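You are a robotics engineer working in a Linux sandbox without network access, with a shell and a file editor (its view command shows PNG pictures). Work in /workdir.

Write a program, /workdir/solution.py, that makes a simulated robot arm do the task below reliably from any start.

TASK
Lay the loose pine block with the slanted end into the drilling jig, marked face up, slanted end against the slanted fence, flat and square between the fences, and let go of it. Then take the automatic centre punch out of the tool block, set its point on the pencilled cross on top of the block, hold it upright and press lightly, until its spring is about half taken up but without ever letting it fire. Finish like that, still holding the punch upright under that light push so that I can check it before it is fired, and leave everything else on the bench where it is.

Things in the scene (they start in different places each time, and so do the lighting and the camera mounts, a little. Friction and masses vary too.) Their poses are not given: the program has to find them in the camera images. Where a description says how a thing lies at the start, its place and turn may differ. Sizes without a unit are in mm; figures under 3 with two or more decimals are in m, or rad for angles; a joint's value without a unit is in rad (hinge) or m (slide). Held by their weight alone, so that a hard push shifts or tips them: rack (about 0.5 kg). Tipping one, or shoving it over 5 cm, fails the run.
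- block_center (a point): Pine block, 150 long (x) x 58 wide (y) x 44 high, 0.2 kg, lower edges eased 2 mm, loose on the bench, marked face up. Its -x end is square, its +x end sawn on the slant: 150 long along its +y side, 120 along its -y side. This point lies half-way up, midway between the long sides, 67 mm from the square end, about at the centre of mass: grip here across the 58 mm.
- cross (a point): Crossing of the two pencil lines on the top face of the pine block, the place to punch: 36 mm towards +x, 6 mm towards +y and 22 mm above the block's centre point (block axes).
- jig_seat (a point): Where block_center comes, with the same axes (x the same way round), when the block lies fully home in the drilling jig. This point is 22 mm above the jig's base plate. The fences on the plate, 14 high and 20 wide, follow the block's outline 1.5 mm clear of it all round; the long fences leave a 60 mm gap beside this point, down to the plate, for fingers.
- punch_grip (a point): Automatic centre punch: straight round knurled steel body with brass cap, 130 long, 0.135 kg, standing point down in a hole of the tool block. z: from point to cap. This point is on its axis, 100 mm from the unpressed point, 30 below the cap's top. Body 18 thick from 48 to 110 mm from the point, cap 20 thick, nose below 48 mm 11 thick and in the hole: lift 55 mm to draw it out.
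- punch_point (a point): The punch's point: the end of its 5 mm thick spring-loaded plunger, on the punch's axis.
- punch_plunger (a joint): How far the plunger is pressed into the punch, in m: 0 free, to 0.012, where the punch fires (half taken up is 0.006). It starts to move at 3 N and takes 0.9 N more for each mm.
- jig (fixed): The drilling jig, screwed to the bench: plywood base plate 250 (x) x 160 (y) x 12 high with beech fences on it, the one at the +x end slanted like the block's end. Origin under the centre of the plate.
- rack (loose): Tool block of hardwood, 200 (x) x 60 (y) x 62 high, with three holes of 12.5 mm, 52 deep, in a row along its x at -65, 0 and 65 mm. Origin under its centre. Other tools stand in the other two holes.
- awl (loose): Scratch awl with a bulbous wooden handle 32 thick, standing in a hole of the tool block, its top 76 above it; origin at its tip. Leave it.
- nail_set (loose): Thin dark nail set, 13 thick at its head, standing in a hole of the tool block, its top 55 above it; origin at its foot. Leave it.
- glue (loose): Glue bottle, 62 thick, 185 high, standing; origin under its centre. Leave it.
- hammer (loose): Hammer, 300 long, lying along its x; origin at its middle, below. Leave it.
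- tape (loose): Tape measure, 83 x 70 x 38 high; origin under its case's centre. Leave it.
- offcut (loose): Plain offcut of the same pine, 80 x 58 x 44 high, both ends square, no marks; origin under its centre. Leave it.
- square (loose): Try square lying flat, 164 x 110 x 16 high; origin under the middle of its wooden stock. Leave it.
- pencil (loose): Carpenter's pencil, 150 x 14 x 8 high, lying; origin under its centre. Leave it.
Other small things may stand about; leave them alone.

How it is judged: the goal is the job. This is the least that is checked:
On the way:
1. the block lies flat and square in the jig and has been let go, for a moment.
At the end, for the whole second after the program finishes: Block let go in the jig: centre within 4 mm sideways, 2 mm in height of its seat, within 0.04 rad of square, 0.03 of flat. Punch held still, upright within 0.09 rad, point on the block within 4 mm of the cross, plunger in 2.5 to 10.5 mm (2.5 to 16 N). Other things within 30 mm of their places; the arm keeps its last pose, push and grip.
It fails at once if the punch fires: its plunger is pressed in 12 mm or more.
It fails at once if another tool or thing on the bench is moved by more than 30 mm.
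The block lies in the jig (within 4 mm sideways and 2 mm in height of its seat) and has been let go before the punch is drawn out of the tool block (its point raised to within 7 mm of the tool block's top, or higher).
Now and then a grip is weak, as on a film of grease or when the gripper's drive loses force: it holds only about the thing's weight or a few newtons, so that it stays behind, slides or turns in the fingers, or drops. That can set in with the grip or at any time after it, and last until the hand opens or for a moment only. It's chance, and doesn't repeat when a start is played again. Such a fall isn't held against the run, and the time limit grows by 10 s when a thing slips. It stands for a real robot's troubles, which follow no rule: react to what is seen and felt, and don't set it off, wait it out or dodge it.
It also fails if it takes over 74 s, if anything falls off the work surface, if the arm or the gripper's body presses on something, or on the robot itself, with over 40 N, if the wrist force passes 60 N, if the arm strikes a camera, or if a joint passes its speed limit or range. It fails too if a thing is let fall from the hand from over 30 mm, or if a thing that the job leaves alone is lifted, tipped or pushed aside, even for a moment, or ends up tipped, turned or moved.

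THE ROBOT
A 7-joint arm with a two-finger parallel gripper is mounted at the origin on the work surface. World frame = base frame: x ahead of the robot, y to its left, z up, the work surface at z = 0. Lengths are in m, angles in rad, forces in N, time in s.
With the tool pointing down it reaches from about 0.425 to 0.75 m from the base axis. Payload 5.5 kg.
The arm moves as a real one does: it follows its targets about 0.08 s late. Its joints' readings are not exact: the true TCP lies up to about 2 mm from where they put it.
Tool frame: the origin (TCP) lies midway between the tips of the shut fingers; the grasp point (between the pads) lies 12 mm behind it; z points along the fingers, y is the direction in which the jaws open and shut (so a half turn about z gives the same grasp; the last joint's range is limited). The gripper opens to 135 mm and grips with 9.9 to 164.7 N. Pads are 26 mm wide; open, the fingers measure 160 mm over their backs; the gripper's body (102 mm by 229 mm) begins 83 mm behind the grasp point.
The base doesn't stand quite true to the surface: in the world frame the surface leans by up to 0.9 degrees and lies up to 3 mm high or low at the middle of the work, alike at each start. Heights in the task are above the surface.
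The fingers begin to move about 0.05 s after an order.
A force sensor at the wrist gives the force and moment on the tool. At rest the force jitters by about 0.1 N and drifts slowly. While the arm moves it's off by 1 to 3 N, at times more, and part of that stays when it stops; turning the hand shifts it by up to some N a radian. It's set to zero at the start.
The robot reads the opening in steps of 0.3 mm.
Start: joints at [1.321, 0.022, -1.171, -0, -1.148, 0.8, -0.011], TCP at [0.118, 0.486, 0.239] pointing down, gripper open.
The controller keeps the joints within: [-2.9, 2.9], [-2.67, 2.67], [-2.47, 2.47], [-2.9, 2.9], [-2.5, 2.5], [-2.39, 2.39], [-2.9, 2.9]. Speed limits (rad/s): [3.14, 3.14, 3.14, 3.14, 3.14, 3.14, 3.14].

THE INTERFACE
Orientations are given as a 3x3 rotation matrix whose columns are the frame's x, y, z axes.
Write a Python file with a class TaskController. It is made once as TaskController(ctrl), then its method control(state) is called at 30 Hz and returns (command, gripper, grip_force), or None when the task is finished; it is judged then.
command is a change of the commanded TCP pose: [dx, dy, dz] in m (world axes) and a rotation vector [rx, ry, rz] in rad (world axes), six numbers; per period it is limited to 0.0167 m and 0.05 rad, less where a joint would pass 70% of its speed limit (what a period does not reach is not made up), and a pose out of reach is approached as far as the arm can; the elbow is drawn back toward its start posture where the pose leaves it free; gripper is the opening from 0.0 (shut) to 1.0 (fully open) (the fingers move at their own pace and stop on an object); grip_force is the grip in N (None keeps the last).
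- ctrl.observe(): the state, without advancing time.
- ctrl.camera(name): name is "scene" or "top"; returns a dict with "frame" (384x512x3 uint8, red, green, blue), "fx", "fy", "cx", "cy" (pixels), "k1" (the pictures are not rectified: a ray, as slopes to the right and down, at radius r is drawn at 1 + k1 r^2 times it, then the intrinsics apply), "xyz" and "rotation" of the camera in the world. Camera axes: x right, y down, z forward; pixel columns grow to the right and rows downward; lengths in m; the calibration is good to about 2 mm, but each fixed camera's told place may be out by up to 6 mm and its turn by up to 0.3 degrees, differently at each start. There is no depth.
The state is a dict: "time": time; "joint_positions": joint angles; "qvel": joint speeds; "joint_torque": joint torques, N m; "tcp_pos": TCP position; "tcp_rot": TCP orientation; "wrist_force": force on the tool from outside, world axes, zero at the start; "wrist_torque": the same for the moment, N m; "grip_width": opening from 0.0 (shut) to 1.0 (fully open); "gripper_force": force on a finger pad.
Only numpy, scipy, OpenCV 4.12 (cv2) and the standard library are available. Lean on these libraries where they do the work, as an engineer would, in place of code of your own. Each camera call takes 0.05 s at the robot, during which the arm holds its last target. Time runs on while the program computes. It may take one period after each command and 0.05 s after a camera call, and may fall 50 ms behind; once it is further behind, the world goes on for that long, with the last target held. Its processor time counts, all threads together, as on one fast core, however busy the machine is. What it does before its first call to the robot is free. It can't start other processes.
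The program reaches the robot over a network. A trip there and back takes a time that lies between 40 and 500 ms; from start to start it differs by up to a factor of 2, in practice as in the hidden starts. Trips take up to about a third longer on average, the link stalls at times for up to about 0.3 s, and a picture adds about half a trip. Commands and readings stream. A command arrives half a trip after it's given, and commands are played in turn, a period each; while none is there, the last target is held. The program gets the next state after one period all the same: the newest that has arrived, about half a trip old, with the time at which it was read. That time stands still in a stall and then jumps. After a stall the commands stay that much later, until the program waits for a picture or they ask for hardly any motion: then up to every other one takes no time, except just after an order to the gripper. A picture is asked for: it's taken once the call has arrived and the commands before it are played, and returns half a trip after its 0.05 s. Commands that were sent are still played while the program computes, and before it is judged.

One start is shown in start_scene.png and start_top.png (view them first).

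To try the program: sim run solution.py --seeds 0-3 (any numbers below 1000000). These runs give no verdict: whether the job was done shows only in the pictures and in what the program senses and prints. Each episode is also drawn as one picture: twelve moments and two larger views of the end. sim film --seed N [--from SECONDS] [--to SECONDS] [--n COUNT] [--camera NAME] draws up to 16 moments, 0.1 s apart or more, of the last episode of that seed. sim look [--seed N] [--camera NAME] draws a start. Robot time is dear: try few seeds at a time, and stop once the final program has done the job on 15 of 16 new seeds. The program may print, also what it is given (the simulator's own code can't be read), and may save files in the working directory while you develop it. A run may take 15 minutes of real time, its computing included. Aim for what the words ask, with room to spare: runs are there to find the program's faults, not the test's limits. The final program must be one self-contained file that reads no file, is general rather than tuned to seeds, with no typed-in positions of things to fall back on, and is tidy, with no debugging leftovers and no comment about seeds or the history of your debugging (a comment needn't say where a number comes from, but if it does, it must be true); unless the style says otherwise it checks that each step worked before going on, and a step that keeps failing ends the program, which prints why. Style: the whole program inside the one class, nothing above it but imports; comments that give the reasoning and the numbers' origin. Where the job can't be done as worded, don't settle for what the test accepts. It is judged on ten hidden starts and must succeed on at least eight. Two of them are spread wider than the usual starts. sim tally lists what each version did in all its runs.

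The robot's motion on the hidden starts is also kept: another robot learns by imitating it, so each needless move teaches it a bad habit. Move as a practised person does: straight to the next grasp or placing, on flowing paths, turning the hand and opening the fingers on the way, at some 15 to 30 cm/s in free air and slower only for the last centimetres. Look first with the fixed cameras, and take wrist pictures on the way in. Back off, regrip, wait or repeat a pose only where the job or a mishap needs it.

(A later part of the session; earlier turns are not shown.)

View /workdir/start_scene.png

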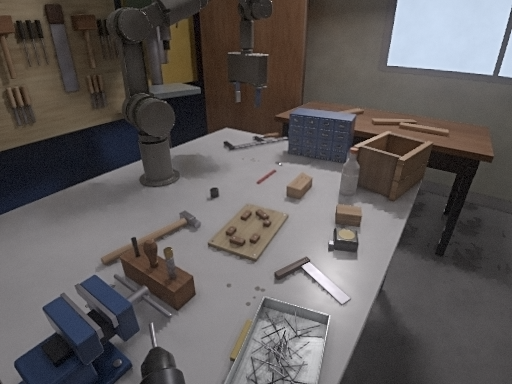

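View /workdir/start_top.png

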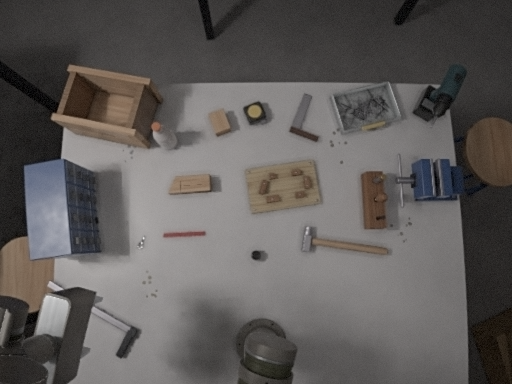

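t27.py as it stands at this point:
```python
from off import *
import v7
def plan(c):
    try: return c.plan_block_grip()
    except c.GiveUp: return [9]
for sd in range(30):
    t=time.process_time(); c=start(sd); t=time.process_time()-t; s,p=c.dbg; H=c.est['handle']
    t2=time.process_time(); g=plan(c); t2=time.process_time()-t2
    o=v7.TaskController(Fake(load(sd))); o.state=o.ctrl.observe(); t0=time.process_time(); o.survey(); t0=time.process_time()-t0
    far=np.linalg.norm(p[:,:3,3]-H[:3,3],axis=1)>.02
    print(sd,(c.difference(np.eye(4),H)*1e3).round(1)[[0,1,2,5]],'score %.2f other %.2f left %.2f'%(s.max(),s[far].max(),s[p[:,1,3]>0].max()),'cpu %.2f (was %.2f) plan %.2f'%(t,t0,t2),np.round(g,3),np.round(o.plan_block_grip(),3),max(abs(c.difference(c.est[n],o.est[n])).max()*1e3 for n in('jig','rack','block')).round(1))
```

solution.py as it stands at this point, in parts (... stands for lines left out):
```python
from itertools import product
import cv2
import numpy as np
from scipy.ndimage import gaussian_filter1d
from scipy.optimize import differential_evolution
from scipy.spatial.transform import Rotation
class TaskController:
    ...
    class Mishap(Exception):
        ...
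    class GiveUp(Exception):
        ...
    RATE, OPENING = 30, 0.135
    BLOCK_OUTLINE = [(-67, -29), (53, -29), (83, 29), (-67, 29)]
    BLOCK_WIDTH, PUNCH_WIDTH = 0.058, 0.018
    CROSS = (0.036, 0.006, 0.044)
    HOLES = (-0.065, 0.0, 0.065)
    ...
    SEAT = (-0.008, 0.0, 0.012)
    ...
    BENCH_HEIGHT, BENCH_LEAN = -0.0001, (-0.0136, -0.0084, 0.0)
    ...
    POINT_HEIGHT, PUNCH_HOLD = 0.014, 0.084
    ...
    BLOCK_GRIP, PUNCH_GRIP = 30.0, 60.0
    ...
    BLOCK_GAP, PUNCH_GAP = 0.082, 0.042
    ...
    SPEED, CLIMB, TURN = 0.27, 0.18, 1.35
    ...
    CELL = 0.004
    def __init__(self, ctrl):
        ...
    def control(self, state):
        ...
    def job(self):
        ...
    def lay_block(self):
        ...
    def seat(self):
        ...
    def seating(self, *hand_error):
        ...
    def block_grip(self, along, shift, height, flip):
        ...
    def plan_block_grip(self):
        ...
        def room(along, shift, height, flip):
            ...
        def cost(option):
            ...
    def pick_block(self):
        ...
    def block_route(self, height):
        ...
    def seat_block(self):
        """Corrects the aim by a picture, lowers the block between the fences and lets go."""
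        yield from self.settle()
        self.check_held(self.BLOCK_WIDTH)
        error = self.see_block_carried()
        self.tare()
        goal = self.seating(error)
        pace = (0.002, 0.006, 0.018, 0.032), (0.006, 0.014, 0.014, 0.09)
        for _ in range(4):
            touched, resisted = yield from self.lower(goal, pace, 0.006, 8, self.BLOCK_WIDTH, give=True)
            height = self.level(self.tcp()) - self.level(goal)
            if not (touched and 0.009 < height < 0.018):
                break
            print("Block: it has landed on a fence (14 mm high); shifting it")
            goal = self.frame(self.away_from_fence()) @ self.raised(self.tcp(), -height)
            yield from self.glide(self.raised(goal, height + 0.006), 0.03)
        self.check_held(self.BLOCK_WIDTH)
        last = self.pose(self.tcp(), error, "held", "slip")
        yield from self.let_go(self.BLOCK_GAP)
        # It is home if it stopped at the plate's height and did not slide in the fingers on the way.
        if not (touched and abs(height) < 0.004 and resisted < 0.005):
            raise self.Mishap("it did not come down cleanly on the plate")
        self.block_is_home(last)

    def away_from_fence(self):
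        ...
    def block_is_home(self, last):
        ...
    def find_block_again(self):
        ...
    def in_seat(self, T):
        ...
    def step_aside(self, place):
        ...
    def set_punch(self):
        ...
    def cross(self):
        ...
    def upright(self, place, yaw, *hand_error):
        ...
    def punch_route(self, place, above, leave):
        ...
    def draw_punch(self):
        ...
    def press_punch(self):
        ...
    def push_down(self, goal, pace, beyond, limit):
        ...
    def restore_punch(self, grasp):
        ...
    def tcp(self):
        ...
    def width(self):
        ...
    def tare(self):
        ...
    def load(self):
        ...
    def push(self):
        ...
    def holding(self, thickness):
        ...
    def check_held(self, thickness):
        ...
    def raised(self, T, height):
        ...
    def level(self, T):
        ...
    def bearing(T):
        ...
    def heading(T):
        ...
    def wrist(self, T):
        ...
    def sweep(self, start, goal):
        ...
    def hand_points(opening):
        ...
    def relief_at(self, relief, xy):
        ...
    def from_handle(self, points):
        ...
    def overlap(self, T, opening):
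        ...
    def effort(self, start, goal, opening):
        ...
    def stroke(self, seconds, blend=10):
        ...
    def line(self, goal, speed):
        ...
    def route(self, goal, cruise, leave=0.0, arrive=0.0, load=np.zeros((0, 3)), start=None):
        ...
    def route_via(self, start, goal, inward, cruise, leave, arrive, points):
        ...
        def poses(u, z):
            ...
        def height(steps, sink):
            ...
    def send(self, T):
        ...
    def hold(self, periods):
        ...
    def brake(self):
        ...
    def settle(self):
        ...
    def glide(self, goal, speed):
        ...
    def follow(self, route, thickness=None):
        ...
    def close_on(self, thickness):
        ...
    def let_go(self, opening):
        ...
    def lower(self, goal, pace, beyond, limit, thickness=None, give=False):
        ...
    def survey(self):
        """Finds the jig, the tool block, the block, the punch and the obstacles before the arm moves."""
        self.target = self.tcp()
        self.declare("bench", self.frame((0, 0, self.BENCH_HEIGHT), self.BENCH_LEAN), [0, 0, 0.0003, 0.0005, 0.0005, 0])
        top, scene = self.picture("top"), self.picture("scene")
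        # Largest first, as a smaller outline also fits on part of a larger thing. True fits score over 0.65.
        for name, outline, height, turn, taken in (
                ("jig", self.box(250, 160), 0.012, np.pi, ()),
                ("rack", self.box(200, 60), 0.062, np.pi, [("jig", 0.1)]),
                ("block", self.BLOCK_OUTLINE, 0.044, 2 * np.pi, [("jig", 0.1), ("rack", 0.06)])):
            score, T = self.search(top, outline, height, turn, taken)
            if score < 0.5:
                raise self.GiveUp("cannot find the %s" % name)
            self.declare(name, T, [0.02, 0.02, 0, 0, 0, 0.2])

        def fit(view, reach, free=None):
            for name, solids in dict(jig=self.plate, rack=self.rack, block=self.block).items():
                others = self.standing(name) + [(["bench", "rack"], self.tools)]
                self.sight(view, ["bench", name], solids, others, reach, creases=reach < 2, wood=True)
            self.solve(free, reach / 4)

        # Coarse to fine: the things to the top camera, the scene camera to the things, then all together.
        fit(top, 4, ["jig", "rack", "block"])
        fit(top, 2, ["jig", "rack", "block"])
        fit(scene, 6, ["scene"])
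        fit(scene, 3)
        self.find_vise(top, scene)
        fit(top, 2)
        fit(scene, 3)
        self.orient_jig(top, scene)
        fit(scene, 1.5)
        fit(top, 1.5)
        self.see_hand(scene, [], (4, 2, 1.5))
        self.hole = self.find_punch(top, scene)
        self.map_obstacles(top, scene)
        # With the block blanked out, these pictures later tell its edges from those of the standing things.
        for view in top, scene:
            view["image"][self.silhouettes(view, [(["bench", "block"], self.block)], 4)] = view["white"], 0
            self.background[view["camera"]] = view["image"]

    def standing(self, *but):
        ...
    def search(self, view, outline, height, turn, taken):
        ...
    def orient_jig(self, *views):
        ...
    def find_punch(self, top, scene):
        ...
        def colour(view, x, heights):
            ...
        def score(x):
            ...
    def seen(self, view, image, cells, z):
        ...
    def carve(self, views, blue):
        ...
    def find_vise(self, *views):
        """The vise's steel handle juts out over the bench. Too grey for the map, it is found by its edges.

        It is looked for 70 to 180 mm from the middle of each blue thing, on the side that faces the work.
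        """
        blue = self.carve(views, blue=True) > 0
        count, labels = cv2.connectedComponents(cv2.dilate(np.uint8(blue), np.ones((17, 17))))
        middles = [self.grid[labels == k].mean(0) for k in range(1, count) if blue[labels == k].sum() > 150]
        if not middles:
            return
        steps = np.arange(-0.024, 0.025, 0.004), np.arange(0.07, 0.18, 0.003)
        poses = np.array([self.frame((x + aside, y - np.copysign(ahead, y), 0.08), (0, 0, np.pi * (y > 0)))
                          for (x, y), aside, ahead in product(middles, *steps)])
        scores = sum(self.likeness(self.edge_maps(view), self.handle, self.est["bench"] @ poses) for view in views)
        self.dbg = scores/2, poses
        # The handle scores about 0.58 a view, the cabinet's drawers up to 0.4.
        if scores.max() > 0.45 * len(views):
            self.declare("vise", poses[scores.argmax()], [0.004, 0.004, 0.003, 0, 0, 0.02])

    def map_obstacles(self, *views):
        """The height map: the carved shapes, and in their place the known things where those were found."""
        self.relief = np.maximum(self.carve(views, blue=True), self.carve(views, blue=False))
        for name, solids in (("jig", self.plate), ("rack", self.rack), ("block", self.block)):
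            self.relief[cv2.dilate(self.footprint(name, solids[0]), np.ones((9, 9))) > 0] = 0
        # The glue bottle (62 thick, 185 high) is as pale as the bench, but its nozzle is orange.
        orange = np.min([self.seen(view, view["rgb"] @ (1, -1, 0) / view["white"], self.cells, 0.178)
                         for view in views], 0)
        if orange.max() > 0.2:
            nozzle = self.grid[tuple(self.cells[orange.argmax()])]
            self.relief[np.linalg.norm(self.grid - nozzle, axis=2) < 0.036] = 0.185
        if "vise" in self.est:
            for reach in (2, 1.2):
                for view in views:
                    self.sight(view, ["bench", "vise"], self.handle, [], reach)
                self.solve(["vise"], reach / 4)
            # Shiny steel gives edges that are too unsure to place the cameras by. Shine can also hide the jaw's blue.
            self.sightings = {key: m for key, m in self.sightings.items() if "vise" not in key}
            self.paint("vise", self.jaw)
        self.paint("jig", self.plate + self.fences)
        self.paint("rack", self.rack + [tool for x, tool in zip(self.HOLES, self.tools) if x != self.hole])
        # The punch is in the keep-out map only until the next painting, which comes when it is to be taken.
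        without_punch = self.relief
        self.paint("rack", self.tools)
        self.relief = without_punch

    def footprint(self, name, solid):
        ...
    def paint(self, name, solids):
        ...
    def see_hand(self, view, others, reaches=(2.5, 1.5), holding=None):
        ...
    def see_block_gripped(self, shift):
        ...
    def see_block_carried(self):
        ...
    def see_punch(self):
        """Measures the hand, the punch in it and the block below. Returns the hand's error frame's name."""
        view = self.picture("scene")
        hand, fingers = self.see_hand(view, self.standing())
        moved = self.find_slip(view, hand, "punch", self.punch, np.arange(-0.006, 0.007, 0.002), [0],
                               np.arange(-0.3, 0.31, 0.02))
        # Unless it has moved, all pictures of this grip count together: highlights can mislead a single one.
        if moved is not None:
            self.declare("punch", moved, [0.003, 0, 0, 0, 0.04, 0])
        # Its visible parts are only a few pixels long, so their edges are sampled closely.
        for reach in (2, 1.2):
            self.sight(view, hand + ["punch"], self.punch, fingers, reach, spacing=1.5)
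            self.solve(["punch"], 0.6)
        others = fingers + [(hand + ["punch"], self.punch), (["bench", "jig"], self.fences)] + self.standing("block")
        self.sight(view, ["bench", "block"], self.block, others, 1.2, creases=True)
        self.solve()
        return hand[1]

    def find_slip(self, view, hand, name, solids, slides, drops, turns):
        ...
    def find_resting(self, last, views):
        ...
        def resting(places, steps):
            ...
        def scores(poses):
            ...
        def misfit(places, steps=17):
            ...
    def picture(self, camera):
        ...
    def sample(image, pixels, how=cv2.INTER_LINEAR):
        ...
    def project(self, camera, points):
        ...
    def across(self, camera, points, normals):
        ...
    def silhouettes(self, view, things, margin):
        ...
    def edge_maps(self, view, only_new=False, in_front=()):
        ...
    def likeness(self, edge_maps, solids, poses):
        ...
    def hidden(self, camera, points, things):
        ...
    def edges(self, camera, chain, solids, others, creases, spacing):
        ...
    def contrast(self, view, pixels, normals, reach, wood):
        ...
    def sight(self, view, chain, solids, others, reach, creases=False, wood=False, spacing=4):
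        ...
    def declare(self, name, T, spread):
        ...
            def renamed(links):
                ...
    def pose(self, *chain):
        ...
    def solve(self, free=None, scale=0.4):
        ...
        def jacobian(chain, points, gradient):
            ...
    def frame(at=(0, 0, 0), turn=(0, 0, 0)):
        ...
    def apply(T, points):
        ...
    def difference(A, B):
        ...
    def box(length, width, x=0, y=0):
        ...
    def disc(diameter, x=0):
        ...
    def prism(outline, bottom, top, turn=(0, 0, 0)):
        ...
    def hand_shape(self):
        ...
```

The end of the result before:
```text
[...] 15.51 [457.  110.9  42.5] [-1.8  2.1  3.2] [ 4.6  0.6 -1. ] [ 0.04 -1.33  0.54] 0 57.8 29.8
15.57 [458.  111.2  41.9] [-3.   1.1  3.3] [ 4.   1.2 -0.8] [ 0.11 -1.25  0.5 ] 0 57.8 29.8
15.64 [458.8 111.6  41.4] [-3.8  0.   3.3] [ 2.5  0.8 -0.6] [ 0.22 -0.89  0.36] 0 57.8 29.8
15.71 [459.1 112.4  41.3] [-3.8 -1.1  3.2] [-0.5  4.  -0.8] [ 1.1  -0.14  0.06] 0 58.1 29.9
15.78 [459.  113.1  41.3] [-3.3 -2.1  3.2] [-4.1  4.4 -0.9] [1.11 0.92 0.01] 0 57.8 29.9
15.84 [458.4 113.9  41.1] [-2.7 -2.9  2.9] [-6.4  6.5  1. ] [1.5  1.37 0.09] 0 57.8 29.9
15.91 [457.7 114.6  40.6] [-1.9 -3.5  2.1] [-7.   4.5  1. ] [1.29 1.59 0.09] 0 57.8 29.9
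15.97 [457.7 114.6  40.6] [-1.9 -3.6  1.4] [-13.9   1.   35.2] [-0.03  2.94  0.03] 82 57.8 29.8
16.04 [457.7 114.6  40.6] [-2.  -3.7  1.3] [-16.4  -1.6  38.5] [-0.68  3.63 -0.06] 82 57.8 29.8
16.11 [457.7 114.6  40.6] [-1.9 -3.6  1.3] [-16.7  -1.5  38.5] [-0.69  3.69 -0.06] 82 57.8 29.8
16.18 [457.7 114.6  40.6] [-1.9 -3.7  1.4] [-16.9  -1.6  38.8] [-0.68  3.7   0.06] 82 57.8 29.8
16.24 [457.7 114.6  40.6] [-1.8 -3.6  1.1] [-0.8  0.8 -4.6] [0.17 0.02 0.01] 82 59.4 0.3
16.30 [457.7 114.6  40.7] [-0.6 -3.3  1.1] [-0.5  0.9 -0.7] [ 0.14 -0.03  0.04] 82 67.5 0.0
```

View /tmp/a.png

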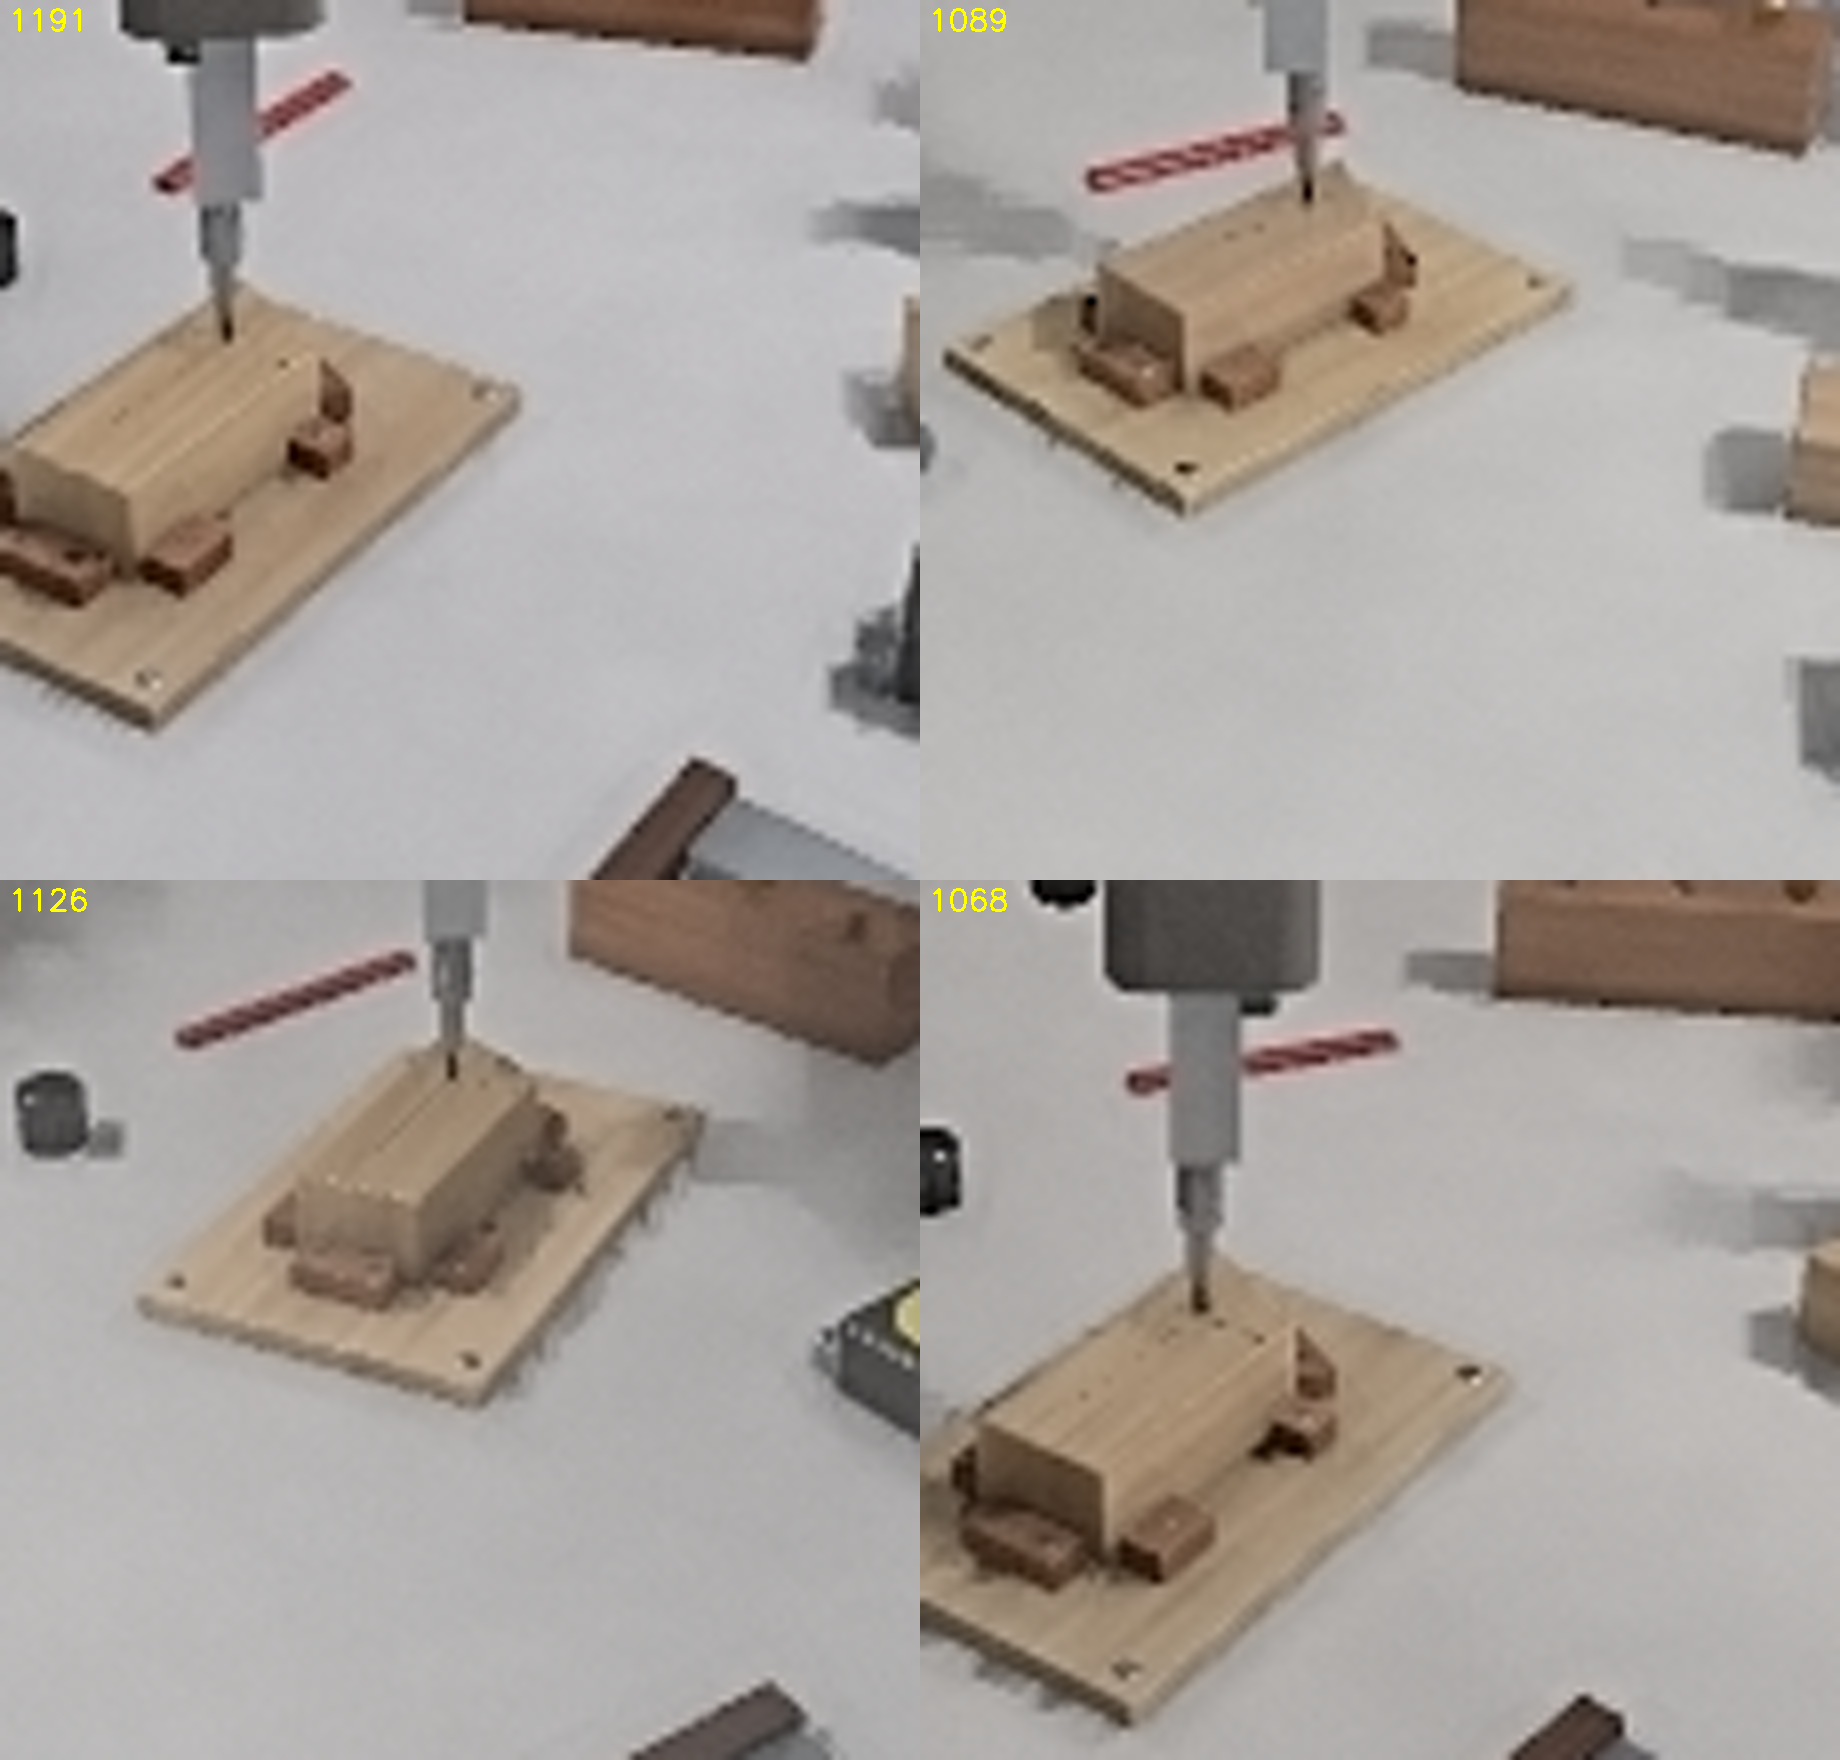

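```bash
cd /workdir && python3 - <<'E'
s=open('solution.py').read()
def rep(a,b):
    global s
    assert s.count(a)==1,(s.count(a),a); s=s.replace(a,b)
rep('''            goal = self.frame(self.away_from_fence()) @ self.raised(self.tcp(), -height)
            yield from self.glide(self.raised(goal, height + 0.006), 0.03)
''','''            goal = self.frame(self.away_from_fence()) @ self.raised(self.tcp(), -min(height, 0.014))
            # Joint friction sways the hand by 2 mm for the first centimetre after it turns back; hence the run-in.
            yield from self.glide(self.raised(goal, 0.034), 0.06)
            yield from self.settle()
''')
rep('''        self.find_vise(top, scene)
        fit(top, 2)
        fit(scene, 3)
''','''        self.find_vise(top, scene)
''')
open('solution.py','w').write(s)
E
OMP_NUM_THREADS=1 python3 t33.py | head -22; sed -i "s/c.est\['handle'\]/c.est['vise']/" t27.py; OMP_NUM_THREADS=1 python3 t27.py
```

```text
k1191 [-0.  -3.2  2.  -0.1] [ 0.2 -3.1  2.  -0.2]
k1089 [-3.9 -6.3  3.8 -0.1] [-3.1 -5.6  3.6 -2.2]
k1126 [-0.1 -0.1  0.3  0. ] [ 0.  -0.1  0.2 -0. ]
k1068 [ 0.  -0.3  2.  -1.4] [-0.1 -0.4  1.9  0.3]
j8 [ 0.2 -0.2  0.   1. ] [ 0.2 -0.2 -0.1  1. ]
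j214 [ 0.4  0.   3.  -0.3] [ 0.4  0.   3.  -0.3]
h8 [ 0.1 -0.1 -0.1  0.1] [ 0.2 -0.1 -0.2  0. ]
h12 [-0.8 -0.6  2.2  1.6] [-0.8 -0.6  2.2  1.6]
h4 [ 0.7 -0.1  0.6 -0.7] [ 0.7 -0.1  0.6 -0.7]
g103 [ 0.3 -0.5  1.4  0.5] [ 0.3 -0.5  1.4  0.5]
g107 [ 0.8 -0.2 -0.1  0. ] [ 0.8 -0.2 -0.1 -0. ]
g29 [ 2.2  2.2 -0.   1.8] [ 2.2  2.2 -0.   1.8]
g5 [ 1.7 -0.9  6.1  2.5] [ 1.7 -0.9  6.1  2.5]
g9 [1.1 0.3 0.3 1.4] [1.1 0.3 0.3 1.4]
g10 [-0.4 -1.3  0.4  2. ] [-0.4 -1.3  0.4  2. ]
g11 [-0.5 -0.1  1.5  0.4] [-0.2  0.1  1.7  1.9]
g13 [ 1.4 -0.6  2.9  0.8] [ 1.4 -0.6  2.9  0.8]
g14 [-1.4 -0.8  1.  -0.2] [-1.6 -0.8  1.  -0.3]
g15 [ 1.1 -0.4 -0.   0.8] [ 1.1 -0.4 -0.   0.8]
g17 [-1.4 -0.9  3.1  3. ] [-1.3 -0.9  3.1  4. ]
[1.5514 1.5588]
s cam [-0.4 -3.8  0.9  0.6  1.8 -1. ] top [-0.3  0.9 -2.5 -1.  -0.2 -0.3] seat [0. 0. 0.] held  hand [ 0.1 -0.1  0.4 -2.3  0.7 -0.7]
0 [ 545.3 -486.7   77.9   -5.2] score 0.56 other 0.46 left 0.35 cpu 0.57 (was 0.47) plan 0.02 [0.    0.    0.016 0.   ] [0.    0.016 0.   ] 0.0
1 [ 548.8 -482.1   77.5   -3.1] score 0.57 other 0.46 left 0.36 cpu 0.54 (was 0.51) plan 0.02 [0.    0.    0.016 3.142] [0.    0.016 3.142] 0.0
2 [ 551.4 -484.6   79.1    2.3] score 0.55 other 0.48 left 0.33 cpu 0.58 (was 0.53) plan 0.02 [0.    0.    0.016 3.142] [0.    0.016 3.142] 0.4
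3 [ 552.  -483.2   84.     0.5] score 0.57 other 0.46 left 0.33 cpu 0.60 (was 0.48) plan 0.02 [0.    0.    0.016 3.142] [0.    0.016 3.142] 0.0
4 [ 546.6 -484.8   77.6   -0.1] score 0.62 other 0.53 left 0.38 cpu 0.57 (was 0.46) plan 0.02 [ 0.    -0.013  0.022  3.142] [-0.013  0.022  3.142] 0.2
5 [ 548.2 -484.7   79.     1.8] score 0.60 other 0.47 left 0.37 cpu 0.56 (was 0.49) plan 0.02 [0.    0.    0.016 3.142] [0.    0.016 3.142] 0.0
6 [ 551.1 -484.5   79.7   -4. ] score 0.57 other 0.47 left 0.36 cpu 0.56 (was 0.49) plan 0.02 [0.    0.    0.016 3.142] [0.    0.016 3.142] 2.1
7 [ 544.6 -482.3   78.5   -1.5] score 0.55 other 0.47 left 0.32 cpu 0.62 (was 0.50) plan 0.02 [0.    0.    0.016 0.   ] [0.    0.016 0.   ] 0.0
8 [ 552.7 -484.8   81.1    7. ] score 0.59 other 0.50 left 0.33 cpu 0.57 (was 0.54) plan 0.02 [9] [0.039 0.016 3.142] 4.6
9 [ 554.5 -485.1   80.2    0.6] score 0.53 other 0.43 left 0.38 cpu 0.60 (was 0.50) plan 0.02 [0.    0.    0.016 0.   ] [0.    0.016 0.   ] 0.0
10 [ 549.9 -480.    81.9   -0.8] score 0.54 other 0.42 left 0.31 cpu 0.56 (was 0.47) plan 0.02 [0.    0.    0.022 3.142] [0.    0.022 3.142] 0.0
11 [ 551.  -485.8   79.4    2.3] score 0.58 other 0.49 left 0.40 cpu 0.53 (was 0.45) plan 0.02 [0.    0.    0.022 3.142] [0.    0.016 3.142] 2.9
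12 [ 553.2 -483.8   82.5   20.8] score 0.60 other 0.50 left 0.34 cpu 0.54 (was 0.45) plan 0.02 [0.    0.039 0.016 0.   ] [0.039 0.016 0.   ] 0.0
13 [ 546.7 -484.5   78.3    2.4] score 0.57 other 0.46 left 0.33 cpu 0.52 (was 0.47) plan 0.02 [0.    0.    0.016 3.142] [0.    0.016 3.142] 0.0
14 [ 546.7 -480.9   76.1    0.9] score 0.58 other 0.48 left 0.33 cpu 0.52 (was 0.47) plan 0.02 [0.    0.    0.016 3.142] [0.    0.016 3.142] 1.4
15 [ 554.1 -487.7   80.2   -2.6] score 0.61 other 0.52 left 0.41 cpu 0.54 (was 0.47) plan 0.02 [0.    0.    0.016 3.142] [0.    0.016 3.142] 0.2
16 [ 550.4 -485.9   82.7   -2.3] score 0.63 other 0.52 left 0.37 cpu 0.54 (was 0.46) plan 0.02 [0.    0.    0.016 3.142] [0.    0.016 3.142] 0.0
17 [ 546.2 -481.5   77.7    3. ] score 0.56 other 0.45 left 0.30 cpu 0.53 (was 0.47) plan 0.02 [0.    0.    0.016 3.142] [0.    0.016 3.142] 4.4
18 [ 551.8 -485.5   80.4   -3.9] score 0.61 other 0.48 left 0.32 cpu 0.54 (was 0.47) plan 0.02 [0.    0.    0.016 0.   ] [0.    0.016 0.   ] 0.5
19 [ 550.4 -482.2   82.2    2.1] score 0.60 other 0.51 left 0.37 cpu 0.55 (was 0.47) plan 0.02 [0.    0.    0.016 0.   ] [0.    0.016 0.   ] 2.1
20 [ 549.1 -485.4   80.5   12.8] score 0.58 other 0.48 left 0.39 cpu 0.57 (was 0.49) plan 0.02 [0.    0.    0.016 3.142] [0.    0.016 3.142] 0.0
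21 [ 552.1 -482.7   77.6   -2.5] score 0.55 other 0.44 left 0.35 cpu 0.61 (was 0.53) plan 0.02 [0.    0.    0.016 0.   ] [0.    0.016 0.   ] 0.0
22 [ 548.8 -481.4   77.2   -5.1] score 0.53 other 0.42 left 0.32 cpu 0.59 (was 0.50) plan 0.02 [0.    0.    0.016 3.142] [0.    0.016 3.142] 0.0
23 [ 546.5 -484.7   78.7   24.9] score 0.56 other 0.46 left 0.34 cpu 0.65 (was 0.55) plan 0.02 [0.    0.    0.016 3.142] [0.    0.016 3.142] 0.0
24 [ 548.1 -478.3   78.9    2.9] score 0.57 other 0.46 left 0.35 cpu 0.62 (was 0.52) plan 0.02 [0.    0.    0.016 3.142] [0.    0.016 3.142] 0.0
25 [ 546.9 -486.5   77.1   -2.2] score 0.57 other 0.49 left 0.34 cpu 0.60 (was 0.49) plan 0.02 [0.    0.    0.016 3.142] [0.    0.016 3.142] 0.0
26 [ 547.2 -480.7   78.4   -1.4] score 0.57 other 0.44 left 0.39 cpu 0.55 (was 0.43) plan 0.02 [0.    0.    0.016 0.   ] [0.    0.016 0.   ] 0.0
27 [ 551.2 -484.9   79.5    1.1] score 0.58 other 0.47 left 0.34 cpu 0.51 (was 0.46) plan 0.02 [0.    0.    0.016 3.142] [0.    0.016 3.142] 0.1
28 [ 547.3 -480.3   77.4    0.9] score 0.58 other 0.48 left 0.32 cpu 0.52 (was 0.47) plan 0.02 [0.    0.    0.016 3.142] [0.    0.016 3.142] 0.0
29 [ 553.6 -488.2   80.4    0. ] score 0.57 other 0.45 left 0.33 cpu 0.57 (was 0.49) plan 0.02 [0.    0.    0.016 3.142] [0.    0.016 3.142] 0.0
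```

```bash
cd /workdir && python3 - <<'E'
s=open('solution.py').read()
def rep(a,b):
    global s
    assert s.count(a)==1,(s.count(a),a); s=s.replace(a,b)
rep("        self.dbg = scores/2, poses\n","")
rep("[0.004, 0.004, 0.003, 0, 0, 0.02])\n",'''[0.004, 0.004, 0.003, 0, 0, 0.005])

    def fit_vise(self, *views):
        """Fits the handle to the cameras as they stand. Shiny steel is too unsure a guide to move them by."""
        for reach in (2, 1.2):
            for view in views:
                self.sight(view, ["bench", "vise"], self.handle, [], reach)
            self.solve(["vise"], reach / 4)
        self.sightings = {key: m for key, m in self.sightings.items() if "vise" not in key}
''')
a=s.index('''            for reach in (2, 1.2):
                for view in views:'''); b=s.index('''            self.paint("vise", self.jaw)''')
s=s[:a]+'''            self.fit_vise(*views)
            # Shine can hide the jaw's blue, so it is painted in as well.
'''+s[b:]
open('solution.py','w').write(s)
E
awk 'length>120' solution.py; python3 -m pyflakes solution.py 2>/dev/null; sed -n 50,80p solution.py; sed -n 118,225p solution.py; sim run solution.py --seeds 1081,1184,1031,1088
```

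```text
    SPEED, CLIMB, TURN = 0.27, 0.18, 1.35
    # Cell size of the maps of the bench; about a pixel of the top camera.
    CELL = 0.004

    def __init__(self, ctrl):
        self.ctrl = ctrl
        cv2.setNumThreads(1)
        self.est, self.prior, self.sightings, self.ties = {}, {}, {}, []
        self.lens, self.background, self.looks = {}, {}, 0
        self.opening, self.grip = self.OPENING, self.BLOCK_GRIP
        self.down = self.frame(turn=(np.pi, 0, 0))
        self.grid = np.mgrid[0:1:self.CELL, -0.8:0.8:self.CELL].transpose(1, 2, 0)
        self.cells = np.argwhere(np.linalg.norm(self.grid, axis=2) < 0.95)

        # Each thing is a list of convex solids. The fences' lengths were read from pictures of the jig.
        self.plate = [self.prism(self.box(250, 160), 0, 12)]
        slanted = self.box(20, 52) @ self.frame(turn=(0, 0, -np.arctan2(30, 58)))[:2, :2].T + (70, -4)
        self.fences = [self.prism(outline, 12, 26) for outline in (
            self.box(32, 20, -54, 40.5), self.box(32, 20, -54, -40.5), self.box(45, 20, 44.5, 40.5),
            self.box(22, 20, 33, -40.5), self.box(20, 48, -86.5), slanted)]
        self.block = [self.prism(self.BLOCK_OUTLINE, 0, 44)]
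        self.rack = [self.prism(self.box(200, 60), 0, 62)]
        # Room for any tool in each hole: as thick as the awl and as tall as the punch.
        self.tools = [self.prism(self.disc(32, 1e3 * x), 62, 144) for x in self.HOLES]
        # Plunger, nose and body, without the tapers between them and the end that is pressed in.
        self.punch = [self.prism(self.disc(5), 7, 22), self.prism(self.disc(11), 28, 48),
                      self.prism(self.disc(18), 48, 110)]
        # The front of the vise, as measured in pictures: its handle's bar and spindle, which cross at the
        # origin, 80 mm up, and the jaw on their -y side.
        self.handle = [self.prism(self.disc(10), -95, 95, (0, np.pi / 2, 0)),
                       self.prism(self.disc(22), -43, 15, (-np.pi / 2, 0, 0))]

    def seating(self, *hand_error):
        """The TCP pose at which the block, as it lies in the fingers, is in its seat."""
        return self.seat() @ np.linalg.inv(self.pose(*hand_error, "held", "slip"))

    def block_grip(self, along, shift, height, flip):
        """The opening, the pose to come down to, the pose to close at, and the TCP pose on the block.

        With a `shift` the hand closes that far to one side, to keep its wide body off something tall, and
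        the jaws draw the block over. Opening them wider gives up to 26 mm. For more, the hand comes down
        leaning away (its body's edge gains 118 mm a radian, its lower finger stays 6 mm above the bench)
        and straightens before it closes, since a leaning grip would cock the block.
        """
        lying, turned = self.pose("bench", "block"), self.frame(turn=(0, 0, flip)) @ self.down
        aside = np.clip(shift, -0.026, 0.026)
        lean = (shift - aside) / 0.118
        first = lying @ self.frame((along, aside, max(height, 0.006 + 0.08 * abs(lean))), (-lean, 0, 0)) @ turned
        grip = self.frame((along, 0, height)) @ turned
        return self.BLOCK_GAP + 2 * abs(aside), first, lying @ self.frame((0, shift, 0)) @ grip, grip

    def plan_block_grip(self):
        """Chooses the arguments of block_grip.

        The lowest grip is best: it puts the pads above the centre of mass with 28 mm of wood to slide
        on. Of the two half turns, the one with less turning on the way there and to the jig is taken.
        Near the vise's handle the grip may move along the block. Up to 12 mm the 26 mm pads still span
        the centre of mass and fit the gap in the fences; further out, the jaws would twist the block in
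        drawing it over, and the fingers must stay above the fences.
        """
        def room(along, shift, height, flip):
            opening, first, pick, _ = self.block_grip(along, shift, height, flip)
            jaws = np.mgrid[-0.013:0.013:3j, -1:1:25j, 0:1].reshape(3, -1).T * (1, opening / 2 + 0.013, 1)
            return self.from_handle(self.apply(np.linalg.inv(self.est["bench"]) @ np.array([first, pick]), jaws)).min()

        def cost(option):
            along, shift, height, _ = option
            opening, _, pick, grip = self.block_grip(*option)
            return (self.effort(self.target, pick, opening) + self.effort(pick, self.seat() @ grip, self.BLOCK_GAP)
                    + 100 * (height - 0.016 + abs(along)) + 40 * abs(shift) + 800 * max(0, 0.006 - room(*option)))

        on_bench = self.level(self.pose("bench", "block")) < 0.002
        shifts, flips = np.arange(-4, 5) * 0.013 if on_bench else [0], (0, np.pi)
        options = [*product([0], shifts, (0.016, 0.022, 0.028), flips)]
        if room(0, 0, 0.016, 0) < 0.03:
            options += product((-0.012, 0.012), shifts, (0.016, 0.022, 0.028), flips)
            options += product((-0.036, -0.024, 0.024, 0.036), [0], (0.022, 0.028), flips)
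            options = [option for option in options if room(*option) > 0]
        if not options:
            raise self.GiveUp("the block lies under the vise's handle, where the fingers cannot get down beside it")
        return min(options, key=cost)

    def pick_block(self):
        """Grips the block and carries it to just above the jig."""
        along, shift, height, flip = self.plan_block_grip()
        self.opening, first, pick, grip = self.block_grip(along, shift, height, flip)
        yield from self.follow(self.route(first, cruise=0.08, arrive=0.045))
        if not np.allclose(first, pick):
            yield from self.glide(pick, 0.06)
        for _ in range(3):
            # "held" is the block in the fingers as gripped, "slip" what it moves there afterwards.
            # The jaws centre it and square it; along them and in pitch it may lie as it likes.
            self.declare("held", np.linalg.inv(grip), [0.01, 0.0002, 0.005, 0.003, 0.02, 0.003])
            self.declare("slip", np.eye(4), [0] * 6)
            yield from self.close_on(self.BLOCK_WIDTH)
            self.see_block_gripped(shift)
            if (yield from self.follow(self.block_route(height), self.BLOCK_WIDTH)):
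                return
            print("Block: the grip is weak; setting it down to grip again")
            yield from self.lower(pick, ((0, 0.012), (0.012, 0.028)), 0, 8, self.BLOCK_WIDTH)
            yield from self.let_go(self.BLOCK_GAP)
            yield from self.glide(pick, 0.08)
        raise self.Mishap("the grip stays weak")

    def block_route(self, height):
        """The route to the jig for the block, gripped `height` above its underside.

        The underside travels 56 mm up, over the 44 mm offcut and all lower things, and stops 24 mm above
        the fences, which leaves room for a block that has slipped. An end that lies under the vise's
        handle is first drawn out, rising only 14 mm: the spindle is 25 mm above the block.
        """
        load, bench = self.apply(self.est["held"], self.underside), self.est["bench"]
        points, out = self.apply(np.linalg.inv(bench) @ self.target, load), np.zeros(3)
        while self.from_handle(points + out).min() < 0.014:
            out += 0.004 * self.est["vise"][:3, 1]
        lead = self.line(self.raised(self.frame(bench[:3, :3] @ out) @ self.target, 0.014), 0.15) if out.any() else []
        return [*lead, *self.route(self.raised(self.seating(), 0.038), cruise=0.056 + height, leave=0.035,
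                                   arrive=0.002, load=load, start=lead[-1] if lead else None)]

    def seat_block(self):
        """Corrects the aim by a picture, lowers the block between the fences and lets go."""
        yield from self.settle()
        self.check_held(self.BLOCK_WIDTH)
        error = self.see_block_carried()
        self.tare()
        goal = self.seating(error)
        pace = (0.002, 0.006, 0.018, 0.032), (0.006, 0.014, 0.014, 0.09)
        for _ in range(4):
            touched, resisted = yield from self.lower(goal, pace, 0.006, 8, self.BLOCK_WIDTH, give=True)
            height = self.level(self.tcp()) - self.level(goal)
            if not (touched and 0.009 < height < 0.018):
                break
            print("Block: it has landed on a fence (14 mm high); shifting it")
            goal = self.frame(self.away_from_fence()) @ self.raised(self.tcp(), -min(height, 0.014))
            # Joint friction sways the hand by 2 mm for the first centimetre after it turns back; hence the run-in.
            yield from self.glide(self.raised(goal, 0.034), 0.06)
            yield from self.settle()
        self.check_held(self.BLOCK_WIDTH)
        last = self.pose(self.tcp(), error, "held", "slip")
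seed 1081: ran (19.96 s, 0.84 s of it while the program computed)
  peaks (forces smoothed over 0.04 s; joint_speed as a share of its limit): {'wrist_N': 11.75, 'joint_speed': 0.51}
  printed:
    Block: in the jig
    Punch: held 0.5 mm from the cross, leaning 0.001 rad, at 8.4 N (plunger in 6.0 mm)
seed 1184: ran (17.34 s, 0.84 s of it while the program computed)
  peaks (forces smoothed over 0.04 s; joint_speed as a share of its limit): {'wrist_N': 6.85, 'joint_speed': 0.46}
  printed:
    Block: in the jig
    Punch: held 0.6 mm from the cross, leaning 0.005 rad, at 8.0 N (plunger in 5.5 mm)
seed 1031: ran (18.41 s, 0.82 s of it while the program computed)
  peaks (forces smoothed over 0.04 s; joint_speed as a share of its limit): {'wrist_N': 33.62, 'joint_speed': 0.23}
  printed:
    Block: in the jig
    Punch: held 0.8 mm from the cross, leaning 0.007 rad, at 9.0 N (plunger in 6.7 mm)
seed 1088: ran (24.72 s, 0.89 s of it while the program computed)
  peaks (forces smoothed over 0.04 s; joint_speed as a share of its limit): {'wrist_N': 17.89, 'joint_speed': 0.32}
  printed:
    Block: in the jig
    Punch: the grip is weak
    Punch: the grip is weak
    Punch: held 0.9 mm from the cross, leaning 0.005 rad, at 8.6 N (plunger in 6.2 mm)
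seed 1031 drawn, picture: /workdir/pics/film_102_1031.png
seed 1081 drawn, picture: /workdir/pics/film_102_1081.png
seed 1088 drawn, picture: /workdir/pics/film_102_1088.png
seed 1184 drawn, picture: /workdir/pics/film_102_1184.png
4 run
```

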